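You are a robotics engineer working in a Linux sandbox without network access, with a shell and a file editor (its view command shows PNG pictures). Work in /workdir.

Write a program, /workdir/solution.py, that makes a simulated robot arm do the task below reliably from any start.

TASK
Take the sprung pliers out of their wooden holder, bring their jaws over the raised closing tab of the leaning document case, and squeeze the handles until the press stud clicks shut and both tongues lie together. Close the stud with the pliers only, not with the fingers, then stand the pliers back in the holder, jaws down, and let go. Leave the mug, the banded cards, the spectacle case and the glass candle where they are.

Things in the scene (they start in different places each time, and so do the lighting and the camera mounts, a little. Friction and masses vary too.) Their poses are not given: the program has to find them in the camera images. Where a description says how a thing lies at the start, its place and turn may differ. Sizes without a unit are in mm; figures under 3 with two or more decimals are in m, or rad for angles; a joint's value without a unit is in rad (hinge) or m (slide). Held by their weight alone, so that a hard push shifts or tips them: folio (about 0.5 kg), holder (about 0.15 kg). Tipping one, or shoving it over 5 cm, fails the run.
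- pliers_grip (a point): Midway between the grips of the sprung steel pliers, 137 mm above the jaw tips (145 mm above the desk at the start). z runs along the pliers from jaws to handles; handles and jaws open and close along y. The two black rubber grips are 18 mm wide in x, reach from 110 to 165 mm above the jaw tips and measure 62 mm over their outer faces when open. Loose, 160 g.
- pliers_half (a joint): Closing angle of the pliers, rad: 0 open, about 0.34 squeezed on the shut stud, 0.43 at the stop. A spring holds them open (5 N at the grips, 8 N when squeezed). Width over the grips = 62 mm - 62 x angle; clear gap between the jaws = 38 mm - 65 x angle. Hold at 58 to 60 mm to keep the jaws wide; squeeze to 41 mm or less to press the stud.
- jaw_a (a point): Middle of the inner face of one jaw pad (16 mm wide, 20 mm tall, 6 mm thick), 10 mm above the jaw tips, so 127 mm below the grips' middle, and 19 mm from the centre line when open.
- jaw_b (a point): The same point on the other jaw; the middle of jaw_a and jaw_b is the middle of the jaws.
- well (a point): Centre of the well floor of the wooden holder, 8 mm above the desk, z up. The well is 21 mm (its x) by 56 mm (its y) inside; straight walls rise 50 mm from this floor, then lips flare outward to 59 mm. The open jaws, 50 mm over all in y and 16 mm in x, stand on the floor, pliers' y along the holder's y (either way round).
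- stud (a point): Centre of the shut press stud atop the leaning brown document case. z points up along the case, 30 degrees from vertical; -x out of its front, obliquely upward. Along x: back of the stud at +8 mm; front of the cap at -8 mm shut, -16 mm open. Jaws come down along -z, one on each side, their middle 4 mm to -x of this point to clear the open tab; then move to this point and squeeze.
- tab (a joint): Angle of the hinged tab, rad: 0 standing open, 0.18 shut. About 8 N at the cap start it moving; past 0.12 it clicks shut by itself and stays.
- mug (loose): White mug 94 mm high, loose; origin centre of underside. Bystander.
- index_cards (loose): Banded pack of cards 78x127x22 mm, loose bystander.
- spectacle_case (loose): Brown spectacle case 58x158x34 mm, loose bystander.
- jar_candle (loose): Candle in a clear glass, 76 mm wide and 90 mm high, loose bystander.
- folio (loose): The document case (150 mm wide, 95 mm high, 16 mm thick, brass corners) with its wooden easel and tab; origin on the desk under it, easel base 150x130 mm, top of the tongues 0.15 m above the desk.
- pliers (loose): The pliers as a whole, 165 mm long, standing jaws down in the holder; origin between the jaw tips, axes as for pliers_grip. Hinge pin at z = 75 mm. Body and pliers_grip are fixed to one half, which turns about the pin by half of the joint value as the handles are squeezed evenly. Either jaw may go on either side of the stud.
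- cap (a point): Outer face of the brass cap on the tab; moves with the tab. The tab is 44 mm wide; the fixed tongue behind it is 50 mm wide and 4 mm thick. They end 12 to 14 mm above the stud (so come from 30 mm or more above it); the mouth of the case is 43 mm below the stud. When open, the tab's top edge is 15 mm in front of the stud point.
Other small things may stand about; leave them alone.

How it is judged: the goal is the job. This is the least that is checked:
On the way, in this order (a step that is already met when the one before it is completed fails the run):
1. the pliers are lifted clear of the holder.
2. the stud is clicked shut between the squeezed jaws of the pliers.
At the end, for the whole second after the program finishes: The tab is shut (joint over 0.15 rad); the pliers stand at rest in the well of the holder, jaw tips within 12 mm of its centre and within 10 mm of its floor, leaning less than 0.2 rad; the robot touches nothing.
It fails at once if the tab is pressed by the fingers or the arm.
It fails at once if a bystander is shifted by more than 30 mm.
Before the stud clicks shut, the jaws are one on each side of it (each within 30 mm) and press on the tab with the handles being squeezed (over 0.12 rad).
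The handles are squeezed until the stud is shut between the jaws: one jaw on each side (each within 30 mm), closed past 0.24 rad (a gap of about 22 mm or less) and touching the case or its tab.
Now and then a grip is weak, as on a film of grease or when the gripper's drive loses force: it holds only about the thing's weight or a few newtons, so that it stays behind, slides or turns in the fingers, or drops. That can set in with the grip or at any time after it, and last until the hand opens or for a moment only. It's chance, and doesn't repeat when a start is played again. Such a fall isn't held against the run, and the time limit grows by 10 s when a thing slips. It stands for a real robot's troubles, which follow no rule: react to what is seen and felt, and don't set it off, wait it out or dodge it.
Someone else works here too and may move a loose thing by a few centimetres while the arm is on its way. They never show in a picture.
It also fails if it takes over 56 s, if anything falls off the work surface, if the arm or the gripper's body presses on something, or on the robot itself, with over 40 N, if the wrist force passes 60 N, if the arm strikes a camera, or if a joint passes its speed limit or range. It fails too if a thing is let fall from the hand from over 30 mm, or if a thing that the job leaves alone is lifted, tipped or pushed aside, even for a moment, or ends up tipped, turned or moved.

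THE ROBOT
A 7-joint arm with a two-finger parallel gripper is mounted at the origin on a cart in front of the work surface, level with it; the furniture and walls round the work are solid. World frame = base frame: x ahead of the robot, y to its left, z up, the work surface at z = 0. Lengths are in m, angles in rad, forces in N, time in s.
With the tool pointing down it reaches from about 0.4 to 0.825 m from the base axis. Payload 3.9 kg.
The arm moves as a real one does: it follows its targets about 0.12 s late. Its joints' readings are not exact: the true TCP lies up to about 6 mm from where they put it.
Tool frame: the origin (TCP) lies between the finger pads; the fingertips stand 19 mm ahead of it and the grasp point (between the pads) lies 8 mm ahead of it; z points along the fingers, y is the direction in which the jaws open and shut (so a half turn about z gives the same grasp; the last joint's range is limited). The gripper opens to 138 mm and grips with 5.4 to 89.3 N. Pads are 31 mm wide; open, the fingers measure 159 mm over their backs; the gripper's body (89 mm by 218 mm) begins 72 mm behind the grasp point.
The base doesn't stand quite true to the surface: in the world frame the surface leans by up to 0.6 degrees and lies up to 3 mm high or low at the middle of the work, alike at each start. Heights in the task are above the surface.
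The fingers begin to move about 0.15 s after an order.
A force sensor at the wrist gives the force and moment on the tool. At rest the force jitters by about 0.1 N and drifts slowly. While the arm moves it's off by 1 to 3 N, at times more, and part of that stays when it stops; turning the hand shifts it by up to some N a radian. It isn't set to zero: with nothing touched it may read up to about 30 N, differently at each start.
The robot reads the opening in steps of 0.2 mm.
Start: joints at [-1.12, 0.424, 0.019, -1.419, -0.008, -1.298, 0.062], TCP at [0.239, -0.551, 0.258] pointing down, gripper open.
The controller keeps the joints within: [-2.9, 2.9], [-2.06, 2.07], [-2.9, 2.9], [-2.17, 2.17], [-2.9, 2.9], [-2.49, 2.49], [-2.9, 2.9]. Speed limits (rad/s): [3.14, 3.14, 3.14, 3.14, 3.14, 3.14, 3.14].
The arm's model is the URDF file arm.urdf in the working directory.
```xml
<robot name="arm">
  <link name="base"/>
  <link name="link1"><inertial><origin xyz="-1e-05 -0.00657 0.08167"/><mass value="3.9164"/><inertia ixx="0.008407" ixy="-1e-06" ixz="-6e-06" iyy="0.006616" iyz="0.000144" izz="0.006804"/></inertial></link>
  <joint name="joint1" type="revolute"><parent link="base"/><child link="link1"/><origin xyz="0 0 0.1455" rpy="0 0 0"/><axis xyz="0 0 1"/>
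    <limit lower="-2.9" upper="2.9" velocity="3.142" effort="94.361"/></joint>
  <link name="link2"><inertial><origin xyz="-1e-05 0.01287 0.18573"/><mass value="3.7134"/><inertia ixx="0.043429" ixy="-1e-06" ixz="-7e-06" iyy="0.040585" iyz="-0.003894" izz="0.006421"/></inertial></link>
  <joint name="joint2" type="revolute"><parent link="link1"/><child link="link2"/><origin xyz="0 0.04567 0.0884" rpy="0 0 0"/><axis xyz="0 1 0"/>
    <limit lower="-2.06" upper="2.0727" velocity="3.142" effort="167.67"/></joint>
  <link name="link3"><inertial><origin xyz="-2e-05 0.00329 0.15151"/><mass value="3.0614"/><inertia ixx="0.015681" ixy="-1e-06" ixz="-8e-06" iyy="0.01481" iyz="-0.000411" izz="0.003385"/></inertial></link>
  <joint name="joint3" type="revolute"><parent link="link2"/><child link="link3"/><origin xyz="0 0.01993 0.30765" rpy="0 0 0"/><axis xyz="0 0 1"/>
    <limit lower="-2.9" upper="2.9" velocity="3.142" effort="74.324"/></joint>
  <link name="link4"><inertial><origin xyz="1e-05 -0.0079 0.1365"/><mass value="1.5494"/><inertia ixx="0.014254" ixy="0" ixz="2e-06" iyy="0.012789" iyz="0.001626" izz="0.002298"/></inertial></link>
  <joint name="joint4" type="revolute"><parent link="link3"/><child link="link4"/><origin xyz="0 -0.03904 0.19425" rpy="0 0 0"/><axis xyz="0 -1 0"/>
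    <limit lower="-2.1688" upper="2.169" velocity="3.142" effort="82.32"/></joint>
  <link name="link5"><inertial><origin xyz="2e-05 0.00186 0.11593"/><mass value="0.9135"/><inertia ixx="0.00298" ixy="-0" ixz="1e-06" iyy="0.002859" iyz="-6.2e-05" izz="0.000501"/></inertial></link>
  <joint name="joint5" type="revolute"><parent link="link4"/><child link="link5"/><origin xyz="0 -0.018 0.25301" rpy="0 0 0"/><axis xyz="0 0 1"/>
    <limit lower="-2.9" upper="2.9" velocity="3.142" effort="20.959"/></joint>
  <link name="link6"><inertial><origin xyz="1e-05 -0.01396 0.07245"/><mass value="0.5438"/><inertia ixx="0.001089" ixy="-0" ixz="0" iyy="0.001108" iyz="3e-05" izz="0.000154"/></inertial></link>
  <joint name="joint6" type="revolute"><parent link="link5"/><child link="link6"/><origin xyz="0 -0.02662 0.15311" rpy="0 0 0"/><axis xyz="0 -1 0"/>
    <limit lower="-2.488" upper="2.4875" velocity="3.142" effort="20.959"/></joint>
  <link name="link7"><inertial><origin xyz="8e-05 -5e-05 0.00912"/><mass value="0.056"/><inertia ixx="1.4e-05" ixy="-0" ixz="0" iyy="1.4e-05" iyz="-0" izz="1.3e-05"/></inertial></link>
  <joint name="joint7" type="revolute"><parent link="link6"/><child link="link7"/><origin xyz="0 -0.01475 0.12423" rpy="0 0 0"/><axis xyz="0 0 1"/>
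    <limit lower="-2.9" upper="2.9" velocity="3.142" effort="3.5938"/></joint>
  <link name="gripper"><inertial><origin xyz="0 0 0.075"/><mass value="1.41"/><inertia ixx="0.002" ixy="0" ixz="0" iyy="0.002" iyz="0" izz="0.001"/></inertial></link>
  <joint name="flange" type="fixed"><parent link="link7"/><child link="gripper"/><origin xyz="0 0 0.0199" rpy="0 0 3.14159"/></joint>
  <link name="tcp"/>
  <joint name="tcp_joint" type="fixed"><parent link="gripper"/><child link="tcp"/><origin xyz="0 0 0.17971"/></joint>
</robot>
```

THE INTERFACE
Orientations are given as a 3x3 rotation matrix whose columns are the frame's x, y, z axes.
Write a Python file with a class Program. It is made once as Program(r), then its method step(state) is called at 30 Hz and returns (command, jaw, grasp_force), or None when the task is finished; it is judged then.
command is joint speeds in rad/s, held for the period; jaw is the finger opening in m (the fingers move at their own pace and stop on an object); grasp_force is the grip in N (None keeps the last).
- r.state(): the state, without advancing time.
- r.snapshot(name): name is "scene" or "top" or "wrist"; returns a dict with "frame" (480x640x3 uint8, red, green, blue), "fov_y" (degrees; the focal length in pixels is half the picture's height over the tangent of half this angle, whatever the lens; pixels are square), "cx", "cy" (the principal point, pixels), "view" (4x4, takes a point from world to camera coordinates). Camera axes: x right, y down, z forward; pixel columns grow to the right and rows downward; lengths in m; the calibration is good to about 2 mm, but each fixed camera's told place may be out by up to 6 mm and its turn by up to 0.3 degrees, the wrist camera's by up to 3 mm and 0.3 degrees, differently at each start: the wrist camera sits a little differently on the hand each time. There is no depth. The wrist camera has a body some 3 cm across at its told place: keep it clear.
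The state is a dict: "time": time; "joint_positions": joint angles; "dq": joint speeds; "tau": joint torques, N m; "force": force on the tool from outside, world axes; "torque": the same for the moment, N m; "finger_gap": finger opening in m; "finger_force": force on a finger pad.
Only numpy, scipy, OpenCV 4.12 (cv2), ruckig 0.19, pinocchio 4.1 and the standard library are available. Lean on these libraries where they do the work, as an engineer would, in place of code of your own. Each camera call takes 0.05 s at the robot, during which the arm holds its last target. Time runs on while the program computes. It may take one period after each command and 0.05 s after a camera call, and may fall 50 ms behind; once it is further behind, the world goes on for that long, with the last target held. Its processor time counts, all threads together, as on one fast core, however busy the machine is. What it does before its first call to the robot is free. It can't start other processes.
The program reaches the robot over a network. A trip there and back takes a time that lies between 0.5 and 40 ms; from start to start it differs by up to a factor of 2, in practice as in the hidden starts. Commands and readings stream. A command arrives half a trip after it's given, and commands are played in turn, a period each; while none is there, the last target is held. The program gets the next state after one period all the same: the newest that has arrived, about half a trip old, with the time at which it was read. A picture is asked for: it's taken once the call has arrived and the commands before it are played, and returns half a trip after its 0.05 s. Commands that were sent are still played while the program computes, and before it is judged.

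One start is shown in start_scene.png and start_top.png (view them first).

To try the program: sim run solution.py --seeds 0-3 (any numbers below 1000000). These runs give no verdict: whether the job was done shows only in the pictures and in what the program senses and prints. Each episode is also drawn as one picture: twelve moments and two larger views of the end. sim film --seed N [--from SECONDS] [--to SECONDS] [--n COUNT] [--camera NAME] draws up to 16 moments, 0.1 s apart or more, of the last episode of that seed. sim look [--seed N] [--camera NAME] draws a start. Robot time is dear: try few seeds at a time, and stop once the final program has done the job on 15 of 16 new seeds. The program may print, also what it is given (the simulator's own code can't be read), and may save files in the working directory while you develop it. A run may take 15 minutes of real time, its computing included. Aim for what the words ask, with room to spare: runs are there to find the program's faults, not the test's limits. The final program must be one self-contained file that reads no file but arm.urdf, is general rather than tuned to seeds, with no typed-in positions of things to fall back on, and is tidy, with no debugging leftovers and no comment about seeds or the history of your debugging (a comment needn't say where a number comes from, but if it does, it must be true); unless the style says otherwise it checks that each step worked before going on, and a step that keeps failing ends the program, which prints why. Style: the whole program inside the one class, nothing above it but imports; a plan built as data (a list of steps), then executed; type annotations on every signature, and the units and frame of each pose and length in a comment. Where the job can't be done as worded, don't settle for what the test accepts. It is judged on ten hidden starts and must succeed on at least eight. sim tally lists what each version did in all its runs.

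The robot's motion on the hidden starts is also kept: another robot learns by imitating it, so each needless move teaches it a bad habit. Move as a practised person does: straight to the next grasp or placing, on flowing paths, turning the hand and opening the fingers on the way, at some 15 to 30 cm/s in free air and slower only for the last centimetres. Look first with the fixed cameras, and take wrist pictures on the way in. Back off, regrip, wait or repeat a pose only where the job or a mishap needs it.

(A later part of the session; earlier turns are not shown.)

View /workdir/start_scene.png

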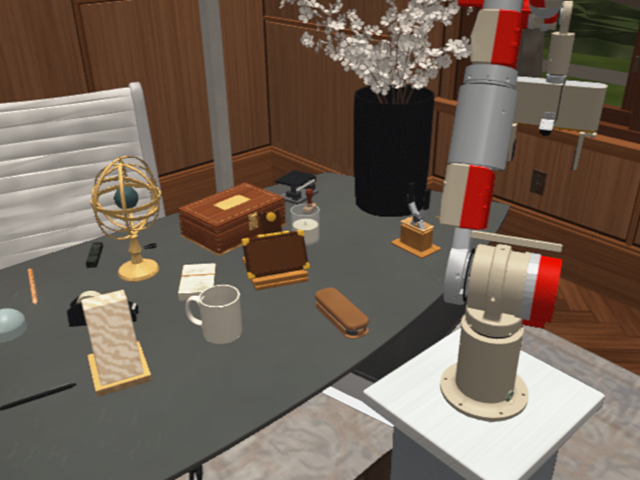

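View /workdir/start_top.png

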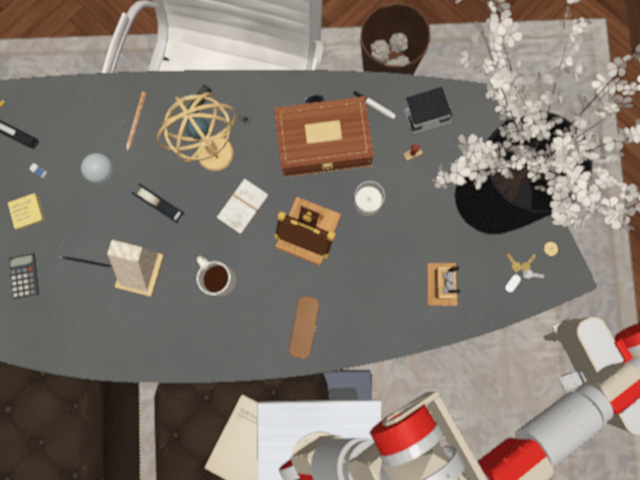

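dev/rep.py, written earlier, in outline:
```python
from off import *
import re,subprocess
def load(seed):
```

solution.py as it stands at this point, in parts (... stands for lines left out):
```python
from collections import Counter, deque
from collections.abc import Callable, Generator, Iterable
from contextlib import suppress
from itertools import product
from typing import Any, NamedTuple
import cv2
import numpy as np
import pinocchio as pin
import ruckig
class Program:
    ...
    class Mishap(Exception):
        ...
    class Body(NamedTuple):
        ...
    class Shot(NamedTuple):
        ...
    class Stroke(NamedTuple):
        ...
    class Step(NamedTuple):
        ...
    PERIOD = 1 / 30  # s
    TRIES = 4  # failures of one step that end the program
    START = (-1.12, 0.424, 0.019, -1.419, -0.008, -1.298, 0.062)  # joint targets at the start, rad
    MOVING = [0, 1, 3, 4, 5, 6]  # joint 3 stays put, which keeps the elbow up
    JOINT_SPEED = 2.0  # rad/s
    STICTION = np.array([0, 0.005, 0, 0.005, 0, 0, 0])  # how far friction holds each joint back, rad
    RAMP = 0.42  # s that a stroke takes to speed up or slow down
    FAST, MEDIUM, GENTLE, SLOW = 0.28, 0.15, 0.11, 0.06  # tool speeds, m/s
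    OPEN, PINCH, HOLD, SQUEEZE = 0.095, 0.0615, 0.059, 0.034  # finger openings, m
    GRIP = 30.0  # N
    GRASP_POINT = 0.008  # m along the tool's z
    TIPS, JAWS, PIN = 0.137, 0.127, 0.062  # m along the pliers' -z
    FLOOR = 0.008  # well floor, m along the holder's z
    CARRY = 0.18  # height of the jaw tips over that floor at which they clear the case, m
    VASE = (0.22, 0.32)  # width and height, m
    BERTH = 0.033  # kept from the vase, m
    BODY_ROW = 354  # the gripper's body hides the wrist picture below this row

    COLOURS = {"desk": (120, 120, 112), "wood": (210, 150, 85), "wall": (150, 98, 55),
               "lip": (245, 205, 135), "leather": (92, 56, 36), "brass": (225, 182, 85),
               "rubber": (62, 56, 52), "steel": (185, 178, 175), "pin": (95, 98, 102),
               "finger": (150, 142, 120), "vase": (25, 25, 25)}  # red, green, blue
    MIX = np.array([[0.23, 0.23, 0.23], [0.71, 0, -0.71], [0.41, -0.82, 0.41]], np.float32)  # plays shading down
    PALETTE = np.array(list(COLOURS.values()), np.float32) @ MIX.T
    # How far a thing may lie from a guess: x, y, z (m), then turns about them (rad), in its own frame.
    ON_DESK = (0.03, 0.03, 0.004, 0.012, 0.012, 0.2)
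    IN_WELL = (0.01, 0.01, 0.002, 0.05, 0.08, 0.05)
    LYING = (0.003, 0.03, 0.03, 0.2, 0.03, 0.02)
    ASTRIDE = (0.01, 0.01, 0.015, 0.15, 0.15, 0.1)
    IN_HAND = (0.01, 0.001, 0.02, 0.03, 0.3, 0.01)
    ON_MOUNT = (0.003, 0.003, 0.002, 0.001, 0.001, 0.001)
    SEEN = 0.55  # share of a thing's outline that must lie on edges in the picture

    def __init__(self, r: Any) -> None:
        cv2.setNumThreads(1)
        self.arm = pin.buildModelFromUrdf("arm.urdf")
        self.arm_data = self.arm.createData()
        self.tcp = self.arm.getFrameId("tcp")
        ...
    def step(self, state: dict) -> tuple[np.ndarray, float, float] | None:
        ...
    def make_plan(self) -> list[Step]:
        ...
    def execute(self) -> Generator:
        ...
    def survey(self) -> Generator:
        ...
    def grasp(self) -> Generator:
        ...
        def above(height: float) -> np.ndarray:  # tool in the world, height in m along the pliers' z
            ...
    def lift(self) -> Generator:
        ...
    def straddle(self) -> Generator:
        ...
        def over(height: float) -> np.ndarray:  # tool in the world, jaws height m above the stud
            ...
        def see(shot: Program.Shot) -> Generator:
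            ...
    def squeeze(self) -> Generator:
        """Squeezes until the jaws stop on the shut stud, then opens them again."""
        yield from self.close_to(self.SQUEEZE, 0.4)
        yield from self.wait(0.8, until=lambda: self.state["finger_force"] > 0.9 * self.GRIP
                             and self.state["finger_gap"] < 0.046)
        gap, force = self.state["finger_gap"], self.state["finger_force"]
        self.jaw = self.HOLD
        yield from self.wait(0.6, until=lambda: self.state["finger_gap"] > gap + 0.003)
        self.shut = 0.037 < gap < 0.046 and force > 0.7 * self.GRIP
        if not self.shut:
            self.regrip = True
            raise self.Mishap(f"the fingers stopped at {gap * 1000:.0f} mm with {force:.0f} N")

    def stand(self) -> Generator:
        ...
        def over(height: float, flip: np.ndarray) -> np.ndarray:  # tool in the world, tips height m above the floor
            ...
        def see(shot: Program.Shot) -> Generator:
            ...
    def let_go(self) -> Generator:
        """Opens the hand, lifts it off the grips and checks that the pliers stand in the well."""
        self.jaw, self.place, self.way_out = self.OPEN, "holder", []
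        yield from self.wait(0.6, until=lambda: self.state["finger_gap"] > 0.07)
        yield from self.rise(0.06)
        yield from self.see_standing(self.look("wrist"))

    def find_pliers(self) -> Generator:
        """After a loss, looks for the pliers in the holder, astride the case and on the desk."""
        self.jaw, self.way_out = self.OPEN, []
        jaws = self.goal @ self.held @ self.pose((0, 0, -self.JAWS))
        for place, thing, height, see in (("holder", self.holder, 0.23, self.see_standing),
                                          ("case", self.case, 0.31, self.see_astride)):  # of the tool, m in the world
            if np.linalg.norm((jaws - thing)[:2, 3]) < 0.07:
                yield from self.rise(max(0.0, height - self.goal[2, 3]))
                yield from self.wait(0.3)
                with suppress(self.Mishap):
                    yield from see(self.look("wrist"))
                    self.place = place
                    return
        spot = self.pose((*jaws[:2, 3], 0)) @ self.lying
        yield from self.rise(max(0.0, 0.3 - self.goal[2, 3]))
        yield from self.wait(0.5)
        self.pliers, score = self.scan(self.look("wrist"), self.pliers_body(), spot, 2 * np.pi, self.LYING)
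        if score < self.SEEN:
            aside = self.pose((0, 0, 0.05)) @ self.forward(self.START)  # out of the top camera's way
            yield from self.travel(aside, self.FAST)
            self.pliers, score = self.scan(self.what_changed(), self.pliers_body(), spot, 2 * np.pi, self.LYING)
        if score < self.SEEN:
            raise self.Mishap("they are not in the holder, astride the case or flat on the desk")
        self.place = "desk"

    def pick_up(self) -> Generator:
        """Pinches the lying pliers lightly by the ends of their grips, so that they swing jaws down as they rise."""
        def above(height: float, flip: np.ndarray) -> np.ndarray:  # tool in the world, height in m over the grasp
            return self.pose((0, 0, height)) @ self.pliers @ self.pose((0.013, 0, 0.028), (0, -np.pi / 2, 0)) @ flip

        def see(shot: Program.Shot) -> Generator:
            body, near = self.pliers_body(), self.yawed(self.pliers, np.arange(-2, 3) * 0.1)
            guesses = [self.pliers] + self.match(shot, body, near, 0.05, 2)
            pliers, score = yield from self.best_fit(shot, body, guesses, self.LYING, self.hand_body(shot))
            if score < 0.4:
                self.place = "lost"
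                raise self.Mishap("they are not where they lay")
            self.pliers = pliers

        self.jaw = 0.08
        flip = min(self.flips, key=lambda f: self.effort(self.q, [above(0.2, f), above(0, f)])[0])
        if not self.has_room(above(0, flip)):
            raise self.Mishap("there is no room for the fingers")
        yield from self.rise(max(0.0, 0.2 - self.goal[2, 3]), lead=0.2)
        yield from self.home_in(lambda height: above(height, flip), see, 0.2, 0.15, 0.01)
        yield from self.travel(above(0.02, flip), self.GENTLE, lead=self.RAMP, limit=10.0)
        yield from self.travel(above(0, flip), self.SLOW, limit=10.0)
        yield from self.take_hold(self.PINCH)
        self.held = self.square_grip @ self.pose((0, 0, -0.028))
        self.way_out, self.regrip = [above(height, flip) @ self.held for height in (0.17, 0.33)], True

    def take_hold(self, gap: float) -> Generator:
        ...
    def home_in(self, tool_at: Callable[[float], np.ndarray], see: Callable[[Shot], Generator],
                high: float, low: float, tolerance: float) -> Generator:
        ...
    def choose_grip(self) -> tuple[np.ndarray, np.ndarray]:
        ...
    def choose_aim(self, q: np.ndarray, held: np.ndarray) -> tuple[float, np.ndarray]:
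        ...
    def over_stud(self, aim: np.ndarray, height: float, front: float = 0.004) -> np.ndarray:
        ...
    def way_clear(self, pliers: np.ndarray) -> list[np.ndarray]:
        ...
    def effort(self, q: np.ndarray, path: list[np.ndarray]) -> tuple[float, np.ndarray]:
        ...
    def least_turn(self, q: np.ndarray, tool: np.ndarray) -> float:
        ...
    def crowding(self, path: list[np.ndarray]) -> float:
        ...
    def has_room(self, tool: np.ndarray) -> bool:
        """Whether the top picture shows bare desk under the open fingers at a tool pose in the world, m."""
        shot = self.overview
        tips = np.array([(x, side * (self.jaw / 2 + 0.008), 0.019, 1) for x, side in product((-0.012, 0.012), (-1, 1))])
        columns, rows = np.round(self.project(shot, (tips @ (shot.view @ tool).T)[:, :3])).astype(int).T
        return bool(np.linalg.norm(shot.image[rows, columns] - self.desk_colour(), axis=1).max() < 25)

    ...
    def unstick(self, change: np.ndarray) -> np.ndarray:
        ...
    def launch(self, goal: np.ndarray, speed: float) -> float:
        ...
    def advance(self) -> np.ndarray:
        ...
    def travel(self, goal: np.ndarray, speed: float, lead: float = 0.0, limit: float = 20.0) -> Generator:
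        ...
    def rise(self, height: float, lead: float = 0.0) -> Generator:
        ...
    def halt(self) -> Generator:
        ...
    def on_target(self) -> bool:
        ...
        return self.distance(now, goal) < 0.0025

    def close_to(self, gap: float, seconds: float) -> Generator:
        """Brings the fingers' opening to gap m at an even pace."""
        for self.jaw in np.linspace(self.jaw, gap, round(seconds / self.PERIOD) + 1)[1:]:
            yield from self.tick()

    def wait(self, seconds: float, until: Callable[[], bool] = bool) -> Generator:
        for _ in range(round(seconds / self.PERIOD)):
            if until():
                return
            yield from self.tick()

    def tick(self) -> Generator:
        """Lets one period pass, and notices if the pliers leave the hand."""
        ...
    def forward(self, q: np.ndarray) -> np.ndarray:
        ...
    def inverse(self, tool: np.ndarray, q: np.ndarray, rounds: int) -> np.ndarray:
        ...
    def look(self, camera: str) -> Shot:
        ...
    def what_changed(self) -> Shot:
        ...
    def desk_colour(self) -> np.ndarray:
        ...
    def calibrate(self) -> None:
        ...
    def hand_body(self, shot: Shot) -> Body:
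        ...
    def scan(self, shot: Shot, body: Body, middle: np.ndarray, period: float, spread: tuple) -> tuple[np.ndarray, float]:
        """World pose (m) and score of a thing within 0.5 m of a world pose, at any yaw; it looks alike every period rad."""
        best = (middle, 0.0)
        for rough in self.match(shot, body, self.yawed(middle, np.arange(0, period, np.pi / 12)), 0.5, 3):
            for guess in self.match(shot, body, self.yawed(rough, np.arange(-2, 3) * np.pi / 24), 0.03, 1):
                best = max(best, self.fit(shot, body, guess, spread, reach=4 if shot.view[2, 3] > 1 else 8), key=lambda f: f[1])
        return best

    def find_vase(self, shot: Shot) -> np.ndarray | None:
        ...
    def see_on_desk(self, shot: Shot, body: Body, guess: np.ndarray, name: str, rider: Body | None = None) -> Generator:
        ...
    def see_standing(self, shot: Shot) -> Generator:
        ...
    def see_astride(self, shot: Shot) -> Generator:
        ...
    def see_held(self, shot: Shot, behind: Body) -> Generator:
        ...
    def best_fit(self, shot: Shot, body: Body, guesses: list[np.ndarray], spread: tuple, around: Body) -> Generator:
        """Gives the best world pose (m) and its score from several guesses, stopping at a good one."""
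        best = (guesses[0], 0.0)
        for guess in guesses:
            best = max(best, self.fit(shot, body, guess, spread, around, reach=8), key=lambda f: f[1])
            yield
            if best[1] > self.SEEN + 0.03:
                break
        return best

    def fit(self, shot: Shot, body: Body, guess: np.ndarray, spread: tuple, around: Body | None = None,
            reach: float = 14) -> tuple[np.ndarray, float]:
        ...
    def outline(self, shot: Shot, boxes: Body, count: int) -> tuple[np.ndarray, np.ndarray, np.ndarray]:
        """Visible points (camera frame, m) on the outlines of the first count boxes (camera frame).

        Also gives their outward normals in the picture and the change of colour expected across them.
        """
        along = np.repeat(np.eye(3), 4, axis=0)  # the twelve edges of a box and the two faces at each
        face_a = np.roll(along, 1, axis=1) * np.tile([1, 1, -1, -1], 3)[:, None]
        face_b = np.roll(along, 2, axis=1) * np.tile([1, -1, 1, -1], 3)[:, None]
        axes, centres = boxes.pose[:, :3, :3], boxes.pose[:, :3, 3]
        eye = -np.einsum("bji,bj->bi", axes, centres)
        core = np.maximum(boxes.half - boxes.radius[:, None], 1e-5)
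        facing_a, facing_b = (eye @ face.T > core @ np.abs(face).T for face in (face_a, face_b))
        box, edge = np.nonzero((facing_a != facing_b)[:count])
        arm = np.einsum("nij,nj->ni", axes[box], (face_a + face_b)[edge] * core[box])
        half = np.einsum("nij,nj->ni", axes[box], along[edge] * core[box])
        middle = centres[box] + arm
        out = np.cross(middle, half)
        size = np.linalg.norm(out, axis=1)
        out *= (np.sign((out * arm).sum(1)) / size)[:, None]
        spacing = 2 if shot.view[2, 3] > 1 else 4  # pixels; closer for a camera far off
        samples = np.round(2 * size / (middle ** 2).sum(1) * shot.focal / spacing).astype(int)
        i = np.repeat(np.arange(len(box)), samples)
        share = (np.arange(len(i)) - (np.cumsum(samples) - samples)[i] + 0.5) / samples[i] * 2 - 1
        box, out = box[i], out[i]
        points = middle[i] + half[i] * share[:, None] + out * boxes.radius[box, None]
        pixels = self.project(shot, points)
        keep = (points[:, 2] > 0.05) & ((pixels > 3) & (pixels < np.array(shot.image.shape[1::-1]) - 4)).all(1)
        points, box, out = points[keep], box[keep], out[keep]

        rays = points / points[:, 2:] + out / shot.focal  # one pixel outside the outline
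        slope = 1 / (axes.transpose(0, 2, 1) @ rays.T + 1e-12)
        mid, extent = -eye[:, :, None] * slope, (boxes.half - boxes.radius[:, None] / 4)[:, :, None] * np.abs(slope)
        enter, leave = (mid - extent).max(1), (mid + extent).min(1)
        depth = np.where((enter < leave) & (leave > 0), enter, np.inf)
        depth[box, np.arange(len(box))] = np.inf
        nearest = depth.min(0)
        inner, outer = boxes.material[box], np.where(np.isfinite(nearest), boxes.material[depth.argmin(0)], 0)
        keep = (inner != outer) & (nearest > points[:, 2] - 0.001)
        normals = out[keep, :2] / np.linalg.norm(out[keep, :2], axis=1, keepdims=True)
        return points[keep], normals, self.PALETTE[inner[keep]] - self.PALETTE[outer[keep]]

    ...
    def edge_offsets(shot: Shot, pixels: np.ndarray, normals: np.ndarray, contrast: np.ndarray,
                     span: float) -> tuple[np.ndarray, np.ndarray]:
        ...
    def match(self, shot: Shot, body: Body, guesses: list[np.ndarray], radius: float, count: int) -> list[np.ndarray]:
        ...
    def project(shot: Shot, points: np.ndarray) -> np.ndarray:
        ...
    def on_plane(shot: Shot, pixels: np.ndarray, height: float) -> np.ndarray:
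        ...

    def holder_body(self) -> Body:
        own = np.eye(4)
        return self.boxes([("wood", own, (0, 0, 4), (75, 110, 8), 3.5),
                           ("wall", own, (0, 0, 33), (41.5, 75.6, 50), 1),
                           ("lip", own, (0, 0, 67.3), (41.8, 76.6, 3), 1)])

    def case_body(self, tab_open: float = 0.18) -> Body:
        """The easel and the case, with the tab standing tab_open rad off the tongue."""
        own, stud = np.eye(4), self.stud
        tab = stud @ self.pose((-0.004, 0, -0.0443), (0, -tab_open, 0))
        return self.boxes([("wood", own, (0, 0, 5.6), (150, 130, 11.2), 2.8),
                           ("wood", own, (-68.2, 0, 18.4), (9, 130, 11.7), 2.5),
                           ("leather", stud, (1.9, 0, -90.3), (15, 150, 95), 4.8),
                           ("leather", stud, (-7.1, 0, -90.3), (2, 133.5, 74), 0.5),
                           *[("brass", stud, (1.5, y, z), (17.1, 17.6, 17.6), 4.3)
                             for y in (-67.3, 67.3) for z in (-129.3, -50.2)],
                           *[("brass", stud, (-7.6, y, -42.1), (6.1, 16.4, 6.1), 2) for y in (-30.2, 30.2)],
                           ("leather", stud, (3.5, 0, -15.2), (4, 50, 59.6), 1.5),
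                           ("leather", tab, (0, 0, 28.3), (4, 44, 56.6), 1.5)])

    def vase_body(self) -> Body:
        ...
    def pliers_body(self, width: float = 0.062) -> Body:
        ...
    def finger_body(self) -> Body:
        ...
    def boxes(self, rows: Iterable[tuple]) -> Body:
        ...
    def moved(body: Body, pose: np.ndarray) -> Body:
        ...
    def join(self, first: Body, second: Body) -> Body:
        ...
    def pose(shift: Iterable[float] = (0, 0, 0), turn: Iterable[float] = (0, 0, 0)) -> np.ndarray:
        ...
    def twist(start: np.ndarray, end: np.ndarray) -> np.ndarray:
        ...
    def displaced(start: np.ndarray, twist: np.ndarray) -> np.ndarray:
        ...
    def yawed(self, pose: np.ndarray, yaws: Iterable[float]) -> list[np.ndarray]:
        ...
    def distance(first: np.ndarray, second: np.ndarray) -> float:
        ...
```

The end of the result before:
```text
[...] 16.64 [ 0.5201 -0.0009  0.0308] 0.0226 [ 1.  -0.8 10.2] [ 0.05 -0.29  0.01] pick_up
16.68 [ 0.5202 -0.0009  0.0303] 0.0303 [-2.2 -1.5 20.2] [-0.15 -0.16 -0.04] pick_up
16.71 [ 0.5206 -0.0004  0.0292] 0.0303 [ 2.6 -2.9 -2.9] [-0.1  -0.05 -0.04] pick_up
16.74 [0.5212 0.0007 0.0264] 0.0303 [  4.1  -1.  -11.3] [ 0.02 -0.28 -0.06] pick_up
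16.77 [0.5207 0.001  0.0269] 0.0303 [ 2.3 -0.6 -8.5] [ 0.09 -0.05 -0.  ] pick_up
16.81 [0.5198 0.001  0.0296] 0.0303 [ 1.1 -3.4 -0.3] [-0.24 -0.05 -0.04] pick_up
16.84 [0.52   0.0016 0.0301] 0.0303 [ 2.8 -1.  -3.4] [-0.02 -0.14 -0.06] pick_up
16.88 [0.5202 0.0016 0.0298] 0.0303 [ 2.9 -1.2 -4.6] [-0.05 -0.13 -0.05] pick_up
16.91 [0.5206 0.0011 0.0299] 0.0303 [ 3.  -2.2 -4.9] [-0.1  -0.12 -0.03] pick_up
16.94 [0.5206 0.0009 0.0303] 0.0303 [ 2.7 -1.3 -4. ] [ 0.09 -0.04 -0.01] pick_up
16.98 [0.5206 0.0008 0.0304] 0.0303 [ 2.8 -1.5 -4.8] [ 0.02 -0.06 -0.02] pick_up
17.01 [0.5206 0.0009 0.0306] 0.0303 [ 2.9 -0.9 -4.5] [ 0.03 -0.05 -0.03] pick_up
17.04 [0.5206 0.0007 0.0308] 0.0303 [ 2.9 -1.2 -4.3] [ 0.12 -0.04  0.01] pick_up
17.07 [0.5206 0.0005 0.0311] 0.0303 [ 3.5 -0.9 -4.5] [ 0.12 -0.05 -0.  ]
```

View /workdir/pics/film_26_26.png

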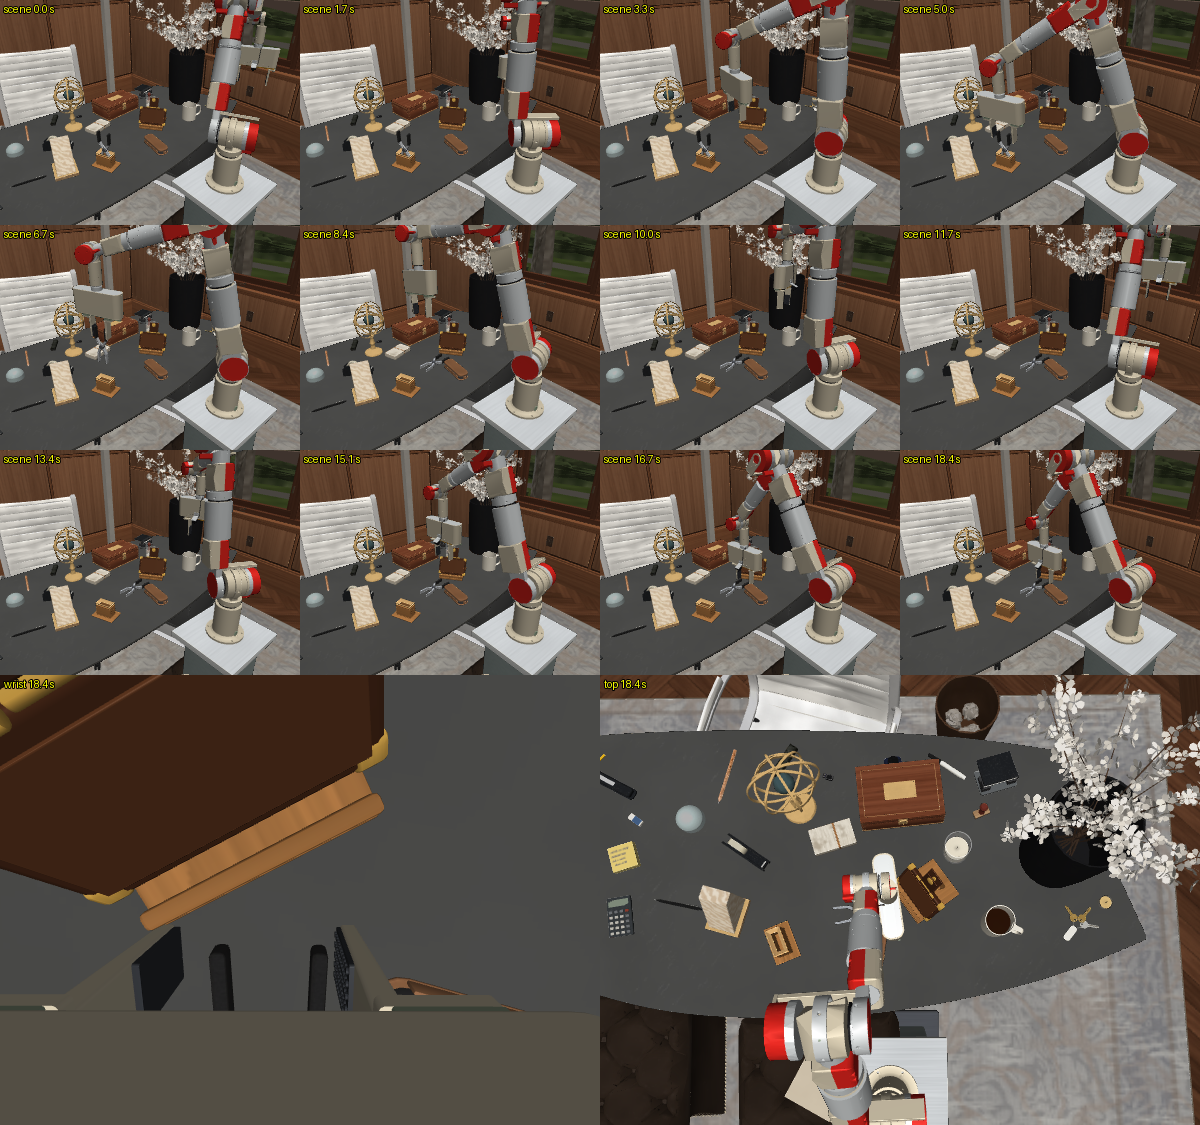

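```bash
cd /workdir && sed -i 's/self.jaw = 0.08$/self.jaw = 0.076/; s/side \* (self.jaw \/ 2 + 0.008)/side * (self.jaw \/ 2 + 0.012)/' solution.py && cat >> dev/fault.py <<'E'
    def straddle(s):
        if s.f[0]=='lay' and not s.n:
            s.n=1;T=s.pose((s.f[2],s.f[3],0))@s.pose(turn=(0,0,np.arctan2(s.goal[1,0],s.goal[0,0])))@s.pose((0,0,.012),(0,s.f[4],0))@s.pose((0,0,.137))@np.linalg.inv(s.held)
            yield from s.travel(s.pose((0,0,.15))@T,s.FAST,.3);yield from s.travel(T,s.MEDIUM);s.jaw=.095
            yield from s.wait(1)
        yield from super().straddle()
E
echo '[["lay","none",0.52,0.13,0.25]]' > data/faults.json
python3 dev/rep.py run 26 dev/fault.py; python3 dev/rep.py 26 2 >/dev/null
```

```text

seed 26: ran (29.71 s, 0.62 s of it while the program computed)
  peaks (forces smoothed over 0.04 s; joint_speed as a share of its limit): {'wrist_N': 17.11, 'joint_speed': 0.26}
  printed:
    FAULT ['lay', 'none', 0.52, 0.13, 0.25]
    ID 3559_23504375
    9.0 s: could not bring the jaws over the tab: the pliers have left the hand
    14.9 s: could not pick the pliers off the desk: something is in the way
    19.4 s: could not pick the pliers off the desk: something is in the way
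    23.9 s: could not pick the pliers off the desk: something is in the way
    28.4 s: could not pick the pliers off the desk: something is in the way
    Giving up: 'pick the pliers off the desk' failed 4 times.
seed 26 drawn, picture: /workdir/pics/film_27_26.png
1 run
 0.0 t | desk17x3 0.94 [0.7 2.8 1.4] [-0.1 -0.3 -0.3] | desk12x3 0.93 [-0.6 -0.1 1.1] [ 0.2 -0. -1.2] | desk8x1 0.60 [3.1 1.1 0.4] [-0.3 -1.2 -0.3]
 3.6 w | desk17x3 0.65 [ 1.3 1. -0.8] [-0.1 -0.1 1.6] | well14x1 0.79 [ 0. 0.1 -0.2] [ 0.1 0. -0.1]
 4.3 w | desk17x1 0.91 [-7.1 1.3 -3.7] [-0.5 -0.2 -1.4] | well14x1 0.90 [-0.2 0. -0.8] [-0. 0.1 -0.2]
 10.9 w | other14x3 0.95 [-2. -0.1 -1.9] [ 0.9 -0.2 0.2]
 11.9 w | other14x1 0.81 [-1.2 0.6 2. ] [-0. -0.2 0. ]
 12.5 w | other14x1 0.75 [-1.3 0.3 -1.7] [ 0.2 0. -0.2]
 16.4 w | other14x1 0.75 [ 1.4 -0. -0.4] [ 0. -0. -0.1]
 17.0 w | other14x1 0.76 [-1.4 -0.2 0.3] [ 0.1 0.1 -0.2]
 20.9 w | other14x1 0.75 [ 1.5 0.3 -0.3] [ 0. 0.1 -0. ]
 21.5 w | other14x1 0.77 [-1.3 -0.3 0.3] [-0. 0. -0.1]
 25.4 w | other14x1 0.77 [ 1.3 -0.5 -0.4] [ 0.7 -0.1 0. ]
 26.0 w | other14x1 0.75 [-1.2 -0.3 0.5] [ 0.1 0.2 -0.1]
   survey@0.0 grasp@0.4 lift@5.5 straddle@6.6 find_pliers@9.0 pick_up@10.9 @28.4 cpu [0.059 0.294 0.384] squeeze gap 0.059032
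   no squeeze 'squeeze' is not in list
```

```bash
cd /workdir && python3 - <<'E'
import sys; sys.path.insert(0,'dev')
from rep import *
L=load(26)
print([x[5][:3,3] for x in L if x[0]=='fit'][-8:])
for x in L:
    if x[0]=='st' and 14.0<x[1]['time']<14.7: print(round(x[1]['time'],2),fk(x[1]['joint_positions'])[:3,3].round(4),fk(x[2])[2,3].round(4),x[1]['force'].round(1),x[1]['torque'].round(2),x[1]['finger_gap'],x[4])
E
sim film --seed 26 --from 14.2 --to 14.6 --n 2 --camera wrist
```

```text
[array([0.4754, 0.2416, 0.0058]), array([0.4764, 0.2401, 0.0045]), array([0.4765, 0.2397, 0.0059]), array([0.4762, 0.24  , 0.0045]), array([0.4765, 0.2398, 0.006 ]), array([0.4761, 0.24  , 0.0047]), array([0.4758, 0.2394, 0.006 ]), array([0.4753, 0.2397, 0.0048])]
14.01 [0.465  0.2653 0.0456] 0.0345 [ 1.9 -1.  -4.2] [0.08 0.04 0.03] 0.075988 pick_up
14.04 [0.465  0.2653 0.0427] 0.0322 [ 3.  -1.6 -4.5] [0.07 0.03 0.02] 0.075988 pick_up
14.07 [0.465  0.2653 0.0399] 0.0302 [ 2.9 -2.1 -3.8] [0.07 0.03 0.04] 0.075988 pick_up
14.11 [0.465  0.2653 0.0373] 0.0283 [ 2.7 -2.  -4.2] [0.07 0.02 0.03] 0.075988 pick_up
14.14 [0.465  0.2653 0.0348] 0.0266 [ 3.1 -2.  -4. ] [0.08 0.02 0.03] 0.075988 pick_up
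14.18 [0.465  0.2653 0.0325] 0.0249 [ 3.3 -1.4 -4.3] [0.09 0.03 0.02] 0.075988 pick_up
14.21 [0.465  0.2653 0.0305] 0.0232 [ 3.1 -1.7 -4.2] [0.08 0.04 0.02] 0.075988 pick_up
14.24 [0.465  0.2653 0.0285] 0.0218 [ 3.7 -1.  -4.6] [0.09 0.04 0.04] 0.075988 pick_up
14.28 [0.4651 0.2653 0.0267] 0.0205 [ 3.5 -1.3 -4.3] [0.09 0.03 0.03] 0.075988 pick_up
14.31 [0.4651 0.2653 0.025 ] 0.0195 [ 3.3 -1.3 -4.7] [0.09 0.04 0.04] 0.075988 pick_up
14.34 [0.4651 0.2653 0.0234] 0.0187 [ 3.4 -1.8 -4.7] [0.08 0.03 0.02] 0.075988 pick_up
14.38 [0.4651 0.2653 0.022 ] 0.0181 [ 2.9 -1.8 -4.1] [0.09 0.04 0.02] 0.075988 pick_up
14.41 [0.465  0.2653 0.0207] 0.0177 [ 3.1 -2.  -3.2] [0.11 0.   0.02] 0.075988 pick_up
14.44 [0.4651 0.2653 0.0207] 0.0174 [ 1.9 -1.5  2.4] [0.18 0.16 0.04] 0.075988 pick_up
14.47 [0.4651 0.2653 0.0206] 0.0174 [ 1.1 -2.7  8.9] [ 0.22 -0.05  0.02] 0.075988 pick_up
14.51 [0.4651 0.2653 0.0205] 0.0205 [-0.7 -2.7 14.3] [0.45 0.15 0.1 ] 0.075988 pick_up
14.54 [0.4651 0.2653 0.0205] 0.0205 [-0.6 -3.  14.4] [0.34 0.13 0.06] 0.075988 pick_up
14.57 [0.4651 0.2653 0.0205] 0.0205 [-1.1 -2.8 14.8] [0.39 0.22 0.08] 0.075988 pick_up
14.61 [0.4651 0.2653 0.0206] 0.0205 [ 1.6 -2.4  5.8] [ 0.31 -0.    0.04] 0.075988 pick_up
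14.64 [0.4651 0.2653 0.0207] 0.0205 [ 2.  -2.3  2.2] [0.25 0.03 0.03] 0.075988 pick_up
14.68 [0.4651 0.2653 0.0207] 0.0205 [ 2.2 -2.5  1.7] [0.23 0.04 0.03] 0.075988 pick_up
picture: /workdir/pics/part_3_26.png
```

```bash
cd /workdir && sed -i 's/self.pose((0.013, 0, 0.028)/self.pose((0.018, 0, 0.028)/' solution.py
echo '[["lay","none",0.52,0.13,0.25]]' > data/faults.json
python3 dev/rep.py run 26 dev/fault.py; python3 dev/rep.py 26 2 >/dev/null
```

```text

seed 26: ran (36.16 s, 0.68 s of it while the program computed)
  peaks (forces smoothed over 0.04 s; joint_speed as a share of its limit): {'wrist_N': 7.08, 'joint_speed': 0.3}
  printed:
    FAULT ['lay', 'none', 0.52, 0.13, 0.25]
    ID 3628_23552606
    9.0 s: could not bring the jaws over the tab: the pliers have left the hand
    31.3 s: could not stand the pliers in the holder: the holder is not in sight
    34.9 s: the stud is shut and the pliers stand in the holder.
seed 26 drawn, picture: /workdir/pics/film_28_26.png
1 run
 0.0 t | desk17x3 0.94 [0.7 2.8 1.4] [-0.1 -0.3 -0.3] | desk12x3 0.93 [-0.6 -0.1 1.1] [ 0.2 -0. -1.2] | desk8x1 0.60 [3.1 1.1 0.4] [-0.3 -1.2 -0.3]
 3.6 w | desk17x3 0.65 [ 1.3 1. -0.9] [-0.1 -0.1 1.6] | well14x1 0.79 [-0. 0.1 -0.4] [ 0.1 -0. -0. ]
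 4.3 w | desk17x1 0.91 [-7.1 1.4 -3.8] [-0.5 -0.2 -1.4] | well14x1 0.91 [-0.2 0. -0.7] [-0. 0.1 -0.1]
 10.9 w | other14x3 0.95 [-2. -0.1 -1.6] [ 1.4 -0.4 0.2]
 11.9 w | other14x1 0.81 [-0.8 0.7 2.7] [ 0.1 0. -0. ]
 12.5 w | other14x1 0.74 [-1.6 0.2 -2.4] [ 0.1 0. -0.1]
 17.5 w | desk3x1 0.74 [0.7 0.4 0.3] [-0.4 -0.1 -0.1] | hand14x1 0.76 [-2.1 -0.7 37.1] [0.6 0.6 0.2]
 18.2 w | desk3x1 0.92 [-0. -0.9 -3. ] [-0.4 0.2 0.1] | hand14x1 0.85 [-2. -0.8 37.4] [0.3 1.4 0.3]
 20.7 w | desk17x1 0.86 [-0.1 0.2 -2. ] [-0.6 -0.1 0.1] | well14x1 0.92 [-0.1 0. -0.7] [ 0. 0.4 -0.1]
 20.9 w | desk17x1 0.82 [ 0.1 -0. -2.2] [-0.6 -0.4 -0.1] | well14x1 0.92 [-0.1 0.1 -0.8] [ 0.1 0.4 -0. ]
 21.5 w | desk17x1 0.96 [ 0.3 0. -3.1] [-0.6 0.2 0. ] | well14x1 0.92 [ 0. 0. -1.1] [ 0.1 0.5 -0. ]
 25.8 w | desk12x1 0.75 [13.7 3. 2.8] [ 0.1 -0.9 0.4] | hand14x1 0.66 [-2.3 0.1 -2.4] [0.2 0.4 0.3]
 26.4 w | desk12x1 0.86 [-4. 1.1 -2.7] [ 0.5 -0.1 0.2] | hand14x1 0.72 [-2.2 0.1 -3.9] [-0.1 0.8 0.5]
 26.6 w | desk12x1 0.89 [-0.1 -0.3 -2.6] [ 0.6 -0.2 -0. ] | hand14x1 0.72 [-2.3 0.1 -3.6] [-0.1 0.8 0.6]
 28.5 w
 31.2 w | desk3x3 0.53 [ 2.5 -0.2 0.7] [-0.4 0.2 0. ]
 31.5 w | desk3x1 0.94 [ 0.5 0.1 -0.4] [-0.5 0.3 -0.1] | hand14x1 0.74 [-2.5 -0. -3.1] [0.1 0.8 0.7]
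 32.2 w | desk3x1 0.91 [-1.4 -0.3 -3.3] [-0.4 0.4 -0.3] | hand14x1 0.80 [-2.3 -0.1 -3.5] [-0. 1.1 0.7]
 34.7 w | desk17x1 0.81 [ 0.3 0.1 -1.9] [-0.7 -1.2 0.2] | well14x1 0.90 [-0.1 0.1 -0.8] [0.2 0.5 0.1]
   survey@0.0 grasp@0.4 lift@5.5 straddle@6.6 find_pliers@9.0 pick_up@10.9 lift@14.9 stand@17.2 let_go@19.6 grasp@20.8 lift@22.8 straddle@23.8 squeeze@27.8 lift@28.5 stand@29.1 halt@31.3 stand@31.5 let_go@33.7 @34.9 cpu [0.078 0.296 0.363] squeeze gap 0.041291
   jaw x while entering -4.7 -3.2 max pad force 4.5
```

```bash
cd /workdir && python3 - <<'E'
s=open('solution.py').read()
def rep(a,b):
    global s
    assert s.count(a)==1,a
    s=s.replace(a,b)
rep("SEEN = 0.55  # share of a thing's outline that must lie on edges in the picture","SEEN, SURE = 0.5, 0.6  # share of a thing's outline on edges in the picture that is enough, and that ends a search")
rep("best[1] > self.SEEN + 0.03","best[1] > self.SURE")
rep("""        self.shut = 0.037 < gap < 0.046 and force > 0.7 * self.GRIP
        if not self.shut:
            self.regrip = True
""","""        self.regrip = gap > 0.046 or force < 0.7 * self.GRIP
        self.shut = not self.regrip and gap > 0.037  # narrower, and the jaws have missed the stud
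        if not self.shut:
""")
open('solution.py','w').write(s)
E
echo '[["moved",[0.03,-0.03,0.25],[-0.035,0.03,-0.25]]]' > data/faults.json
python3 dev/rep.py run 16 dev/fault.py
echo '[["weak","squeeze",0,9]]' > data/faults.json
python3 dev/rep.py run 13 dev/fault.py
echo '[["slide","straddle",0.6,0.1,0.0645]]' > data/faults.json
python3 dev/rep.py run 18 dev/fault.py
```

```text

seed 16: ran (15.11 s, 0.27 s of it while the program computed)
  peaks (forces smoothed over 0.04 s; joint_speed as a share of its limit): {'wrist_N': 8.46, 'joint_speed': 0.32}; upsets: ['folio was moved 20 mm at 3.6 s']
  printed:
    FAULT ['moved', [0.03, -0.03, 0.25], [-0.035, 0.03, -0.25]]
    ID 3671_23621500
    13.8 s: the stud is shut and the pliers stand in the holder.
seed 16 drawn, picture: /workdir/pics/film_29_16.png
1 run
 0.0 t | desk17x3 0.86 [ 0.6 -1.1 1.6] [-0.1 -0.2 -1.8] | desk12x3 0.97 [-1.7 1.9 1.8] [-0. -0.3 -2.6] | desk8x1 0.62 [ 3.7 -0.5 -1.9] [-0.4 -0.8 -3.6]
 1.9 w | desk17x3 0.89 [ 1.4 -0. -3.8] [-0.1 0.6 3.4] | well14x1 0.91 [ 0.3 -0.3 -0.8] [-0.1 -0.1 0. ]
 2.9 w | desk17x1 0.83 [-0.6 -0.8 -3.6] [-0.2 0.6 -0.1] | well14x1 0.91 [ 0.2 -0. -0.8] [ 0.1 -0.1 -0.2]
 5.8 w | desk12x3 0.92 [ 0.8 6.5 -1.6] [ 0.4 -0.2 -2.4] | hand14x1 0.69 [ 0.5 0. -1. ] [ 0.2 -0.4 0.2]
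 7.0 w | desk12x1 0.87 [-0. -0.6 -1.7] [ 0.7 -0.1 -0.1] | hand14x1 0.74 [ 0.5 0.2 -2. ] [ 0. -0.3 0.3]
 9.0 w
 10.5 w | desk3x1 0.99 [-1.2 0.1 -2.4] [-0.2 -0.5 -0.1] | hand14x1 0.71 [ 0.5 0. -1.7] [ 0. -0. 0.4]
 11.2 w | desk3x1 0.92 [ 0.6 -0. -2.2] [-0.1 0.1 0. ] | hand14x1 0.82 [ 0.4 0. -1.9] [ 0.1 -0.3 0.4]
 13.7 w | desk17x1 0.88 [-0. 0. -3.8] [-0.2 1. -0.1] | well14x1 0.90 [-0.1 0. -0.6] [-0.1 0.5 0.2]
   survey@0.0 grasp@0.4 lift@4.1 straddle@5.2 squeeze@8.2 lift@9.0 stand@9.6 let_go@12.6 @13.8 cpu [0.015 0.064 0.306] squeeze gap 0.040977
   jaw x while entering -7.6 0.4 max pad force 4.8

seed 13: ran (27.55 s, 0.26 s of it while the program computed)
  peaks (forces smoothed over 0.04 s; joint_speed as a share of its limit): {'wrist_N': 7.63, 'joint_speed': 0.42}; upsets: ['folio was moved 32 mm at 2.7 s']
  printed:
    FAULT ['weak', 'squeeze', 0, 9]
    ID 3694_23640194
    10.2 s: could not squeeze the stud shut: the fingers stopped at 60 mm with 5 N
    26.2 s: the stud is shut and the pliers stand in the holder.
seed 13 drawn, picture: /workdir/pics/film_30_13.png
1 run
 0.0 t | desk17x3 0.87 [-1.1 0.1 1.2] [-0.3 -0.2 2.5] | desk12x3 0.98 [ 0.2 -3.9 1.5] [ 0.2 -0.2 0.4] | desk8x1 0.60 [ 1.1 -0.6 1.4] [-0.4 -1.1 -1.1]
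 2.3 w | desk17x1 0.93 [-4.8 6.1 -2.6] [-0.5 0.3 0.5] | well14x1 0.94 [ 0.3 -0.1 -0.5] [ 0. 0.1 -0.3]
 2.9 w | desk17x1 0.97 [ 0.1 -0.4 -2.6] [-0.6 0.2 -0.1] | well14x1 0.94 [ 0.2 -0. -0.5] [ 0. -0.1 -0.1]
 6.2 w | desk12x3 0.97 [-1.3 -0.2 -3. ] [ 0.4 -0.2 0.5] | hand14x1 0.82 [-0.3 -0.2 -2.1] [ 0.2 -0.2 0.1]
 7.2 w | desk12x1 0.93 [-0.2 0.3 -2.3] [ 0.5 -0.2 0. ] | hand14x1 0.88 [-0.4 -0.2 -1.6] [ 0.2 -0.2 0.1]
 11.7 w | desk3x1 0.94 [ 0.5 0.1 -2.8] [-0.4 -0.1 -0. ] | hand14x1 0.70 [-0.1 -0. -1.7] [-0. -0.5 0.2]
 12.4 w | desk3x1 0.94 [-0.4 -0.1 -2.4] [-0.4 -0. 0. ] | hand14x1 0.89 [-0.1 0. -2. ] [ 0. -0.4 0.3]
 14.9 w | desk17x1 0.93 [ 0.3 0.1 -2.9] [-0.8 -0.3 0.2] | well14x1 0.94 [-0.1 -0. -0.3] [-0.3 -0.4 0.1]
 15.1 w | desk17x1 0.95 [-0. -0. -2.8] [-0.9 -0.3 -0.1] | well14x1 0.95 [-0. -0. -0.3] [-0.3 -0.4 0.1]
 15.7 w | desk17x1 0.94 [-0.1 -0. -2.9] [-0.9 -0.3 -0.2] | well14x1 0.95 [-0. 0. -0.3] [-0.3 -0.4 0.2]
 18.9 w | desk12x1 0.93 [ 1.8 -0.7 -3.4] [ 0.3 -0.2 -0. ] | hand14x1 0.87 [-0.1 -0.2 -2.7] [ 0.3 -0.1 0.1]
 19.5 w | desk12x1 0.94 [-0.1 0.3 -2.5] [ 0.5 -0.2 -0. ] | hand14x1 0.90 [-0. -0.2 -2.7] [ 0.3 -0. 0.1]
 21.4 w
 22.9 w | desk3x1 0.94 [-1.3 0.5 -2.9] [-0.4 -0.1 0.5] | hand14x1 0.70 [ 0.3 -0. -2.5] [ 0.4 -0.5 0.1]
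 23.6 w | desk3x1 0.93 [-0.4 -0.1 -1.8] [-0.4 0.2 -0. ] | hand14x1 0.86 [ 0.2 0.1 -2.9] [ 0.4 -0.2 0.2]
 26.1 w | desk17x1 0.89 [ 0.2 0.1 -2.5] [-0.7 -0.4 0.2] | well14x1 0.93 [-0.2 -0. -0.5] [-0.2 -0.5 -0.1]
   survey@0.0 grasp@0.4 lift@4.2 straddle@5.2 squeeze@8.4 lift@10.2 stand@10.7 let_go@13.8 grasp@15.0 lift@16.9 straddle@17.9 squeeze@20.6 lift@21.4 stand@22.0 let_go@25.1 @26.2 cpu [0.036 0.039 0.294] squeeze gap 0.041134
   jaw x while entering -4.7 -3.1 max pad force 4.6

seed 18: ran (27.63 s, 0.26 s of it while the program computed)
  peaks (forces smoothed over 0.04 s; joint_speed as a share of its limit): {'wrist_N': 11.45, 'joint_speed': 0.33}
  printed:
    FAULT ['slide', 'straddle', 0.6, 0.1, 0.0645]
    ID 3717_23668642
    8.1 s: could not bring the jaws over the tab: the pliers have slipped in the fingers
    26.3 s: the stud is shut and the pliers stand in the holder.
seed 18 drawn, picture: /workdir/pics/film_31_18.png
1 run
 0.0 t | desk17x3 0.87 [1.6 1.1 0.8] [-0.2 0.2 -0.1] | desk12x3 0.98 [ 0.9 -0.9 -0.8] [ 0. -0. -0.] | desk8x1 0.56 [ 4.5 0.5 -2.2] [-0.1 -1.4 -1.2]
 3.4 w | desk17x1 0.79 [-2.2 -0.3 -1. ] [-0.5 0.2 0.7] | well14x1 0.76 [ 0.2 0.1 -0.9] [-0.8 -0.4 -0.4]
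 4.0 w | desk17x1 0.92 [-0.5 1.3 -3.7] [-0.8 0.2 -0.3] | well14x1 0.94 [ 0.1 0. -0.2] [ 0. -0.2 -0.2]
 8.0 w | desk12x1 0.83 [ 7. 1.3 -2.2] [ 0.6 -0.2 -0.1] | hand14x2 0.78 [ 3.5 -1.1 23.7] [ 2.8 3.6 -0.2]
 10.1 w | desk3x1 0.99 [ 0.2 -0.8 -2.3] [-0.4 -0.7 0.7] | hand14x1 0.81 [ 3. -1.1 24.8] [ 3.4 3. -0.2]
 10.8 w | desk3x1 1.00 [-0.2 0.5 -3.4] [-0.5 -0.1 -0.6] | hand14x3 0.74 [ 2.6 -1.1 24.4] [ 2.9 -0.1 -0. ]
 13.4 w | desk17x1 0.95 [ 0.7 0.1 -2.3] [-1. 0. 0.1] | well14x1 0.92 [-0.2 -0.1 -0.6] [-0.3 0.1 -0.9]
 13.5 w | desk17x1 0.95 [ 0. -0. -2.3] [-1. -0.3 -0. ] | well14x1 0.94 [-0. -0.2 -0.8] [-0.2 0.2 -1. ]
 14.1 w | desk17x1 0.88 [-0.3 -0. -3.7] [-1. 0.6 0. ] | well14x1 0.94 [-0.3 -0.1 -0.2] [-0.3 0.2 -1. ]
 18.1 w | desk12x1 0.93 [ 0.1 0. -2.2] [ 0.6 -0.2 0. ] | hand14x1 0.74 [ 0.6 -0.1 -3.1] [ 0.3 -0.6 0.1]
 18.6 w | desk12x1 0.94 [-1.7 -0.2 -3.9] [ 0.5 -0.1 0.4] | hand14x1 0.81 [ 0.7 -0.1 -2.7] [ 0.4 -0.8 0.2]
 20.7 w
 23.0 w | desk3x1 0.99 [ 0.5 0.7 -0.9] [-0. -0.7 0.3] | hand14x1 0.81 [ 0.9 0.1 -3.7] [ 0.4 -0.8 0.3]
 23.7 w | desk3x1 0.92 [-0. 0.3 -3.9] [-0.5 -0.2 -0.5] | hand14x1 0.81 [ 1. 0.2 -3.9] [ 0.4 -1.5 0.4]
 26.2 w | desk17x1 0.95 [ 0.6 0.2 -3.1] [-0.9 -0.4 0.2] | well14x1 0.94 [-0.1 -0. -0.2] [-0.2 -0.4 0.1]
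   survey@0.0 grasp@0.4 lift@5.2 straddle@6.3 halt@8.1 lift@8.3 stand@8.4 let_go@12.3 grasp@13.5 lift@15.3 straddle@16.4 squeeze@19.9 lift@20.7 stand@21.3 let_go@25.1 @26.3 cpu [0.058 0.06  0.301] squeeze gap 0.041291
   jaw x while entering -4.5 -3.4 max pad force 4.7
```

```bash
cd /workdir && python3 - <<'E'
s=open('solution.py').read()
def rep(a,b):
    global s
    assert s.count(a)==1,a
    s=s.replace(a,b)
rep("""        self.jaw, self.place, self.way_out = self.OPEN, "holder", []
""","""        self.jaw, self.way_out = self.OPEN, []
        self.place = "lost"  # until they are seen
""")
rep("""        yield from self.see_standing(self.look("wrist"))

    def find_pliers""","""        yield from self.see_standing(self.look("wrist"))
        self.place = "holder"

    def find_pliers""")
rep("""        for self.jaw in np.linspace(self.jaw, gap, round(seconds / self.PERIOD) + 1)[1:]:
""","""        for opening in np.linspace(self.jaw, gap, round(seconds / self.PERIOD) + 1)[1:]:
            self.jaw = opening
""")
rep("""until: Callable[[], bool] = bool) -> Generator:
        for _ in range(round(seconds / self.PERIOD)):
            if until():""","""until: Callable[[], bool] | None = None) -> Generator:
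        for _ in range(round(seconds / self.PERIOD)):
            if until and until():""")
rep("""                best = max(best, self.fit(shot, body, guess, spread, reach=4 if shot.view[2, 3] > 1 else 8), key=lambda f: f[1])
""","""                reach = 4 if (shot.view @ guess)[2, 3] > self.FAR else 8
                best = max(best, self.fit(shot, body, guess, spread, reach=reach), key=lambda f: f[1])
""")
rep("spacing = 2 if shot.view[2, 3] > 1 else 4  # pixels; closer for a camera far off","spacing = 2 if centres[0, 2] > self.FAR else 4  # pixels")
rep("    BODY_ROW =","    FAR = 0.8  # m from the camera, beyond which a thing looks small\n    BODY_ROW =")
rep('''    def case_body(self, tab_open: float = 0.18) -> Body:
        """The easel and the case, with the tab standing tab_open rad off the tongue."""''','''    def case_body(self) -> Body:
        """The easel and the case, with the tab open."""''')
rep("(0, -tab_open, 0)","(0, -0.18, 0)")
open('solution.py','w').write(s)
E
awk 'length>120{print FILENAME":"NR": "$0}' solution.py; grep -n -A22 "def fit" solution.py; python3 - <<'E'
import sys; sys.path.insert(0,'dev')
from rep import *
x=[x for x in load(18) if x[0]=='shot' and x[1]=='top'][0];print(np.linalg.inv(x[2]['view'])[:3,3])
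E
```

```text
solution.py:331:         yield from self.wait(0.5, until=lambda: self.state["finger_gap"] < gap + 0.0015 and self.state["finger_force"] > 1.5)
solution.py:393:         """World poses (m) that lead pliers at a world pose off the case or out of the well, and on to carrying height."""
solution.py:530:             jac = pin.computeFrameJacobian(self.arm, self.arm_data, q, self.tcp, pin.LOCAL_WORLD_ALIGNED)[:, self.MOVING]
solution.py:564:         fingers, score = max((self.fit(shot, self.finger_body(), tool @ self.pose((0, 0, depth)), self.ON_MOUNT, reach=10)
solution.py:576:     def scan(self, shot: Shot, body: Body, middle: np.ndarray, period: float, spread: tuple) -> tuple[np.ndarray, float]:
solution.py:577:         """World pose (m) and score of a thing within 0.5 m of a world pose, at any yaw; it looks alike every period rad."""
solution.py:755:         """Slides drawings of a thing at each guess up to radius m over the desk; gives the count best world poses (m)."""
solution.py:767:             corners = (signs * boxes.half[:, None]) @ boxes.pose[:, :3, :3].transpose(0, 2, 1) + boxes.pose[:, None, :3, 3]
solution.py:829:         return self.boxes([("vase", self.pose(turn=(0, 0, k * np.pi / 8)), (0, 0, height / 2), (width, width / 5, height), 0.1)
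solution.py:858:                          np.array([frame @ self.pose(np.divide(centre, 1000)) for frame, centre in zip(frames, centres)]),
670:    def fit(self, shot: Shot, body: Body, guess: np.ndarray, spread: tuple, around: Body | None = None,
671-            reach: float = 14) -> tuple[np.ndarray, float]:
672-        """Pulls a thing's outline onto edges up to reach pixels off; gives its world pose (m) and the share that fits.
673-
674-        around holds other things, in the world, that may hide it or lie behind it.
675-        """
676-        change, score = np.zeros(6), 0.0  # from the guess, in its frame: m and rad
677-        stiffness = np.diag(1 / np.square(spread))
678-        for span in np.geomspace(reach, 2, 5):
679-            seen = shot.view @ guess @ self.pose(change[:3], change[3:])
680-            boxes = self.moved(body, seen)
681-            if around is not None:
682-                boxes = self.join(boxes, self.moved(around, shot.view))
683-            points, normals, contrast = self.outline(shot, boxes, len(body.radius))
684-            if len(points) < 25:
685-                return guess, 0.0
686-            offsets, found = self.edge_offsets(shot, self.project(shot, points), normals, contrast, span)
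687-            pull = np.c_[normals, -(normals * points[:, :2]).sum(1) / points[:, 2]] * shot.focal / points[:, 2:]
688-            axes = (shot.view @ guess)[:3, :3]
689-            jac = np.c_[pull @ axes, np.cross(points - seen[:3, 3], pull) @ axes][found]
690-            offsets, delta = offsets[found], np.zeros(6)
691-            for scale in (span, span / 2, span / 4, span / 4):
692-                weighted = jac.T / (1 + ((offsets - jac @ delta) / scale) ** 2) / span
[ 0.3277 -0.0339  1.4273]
```

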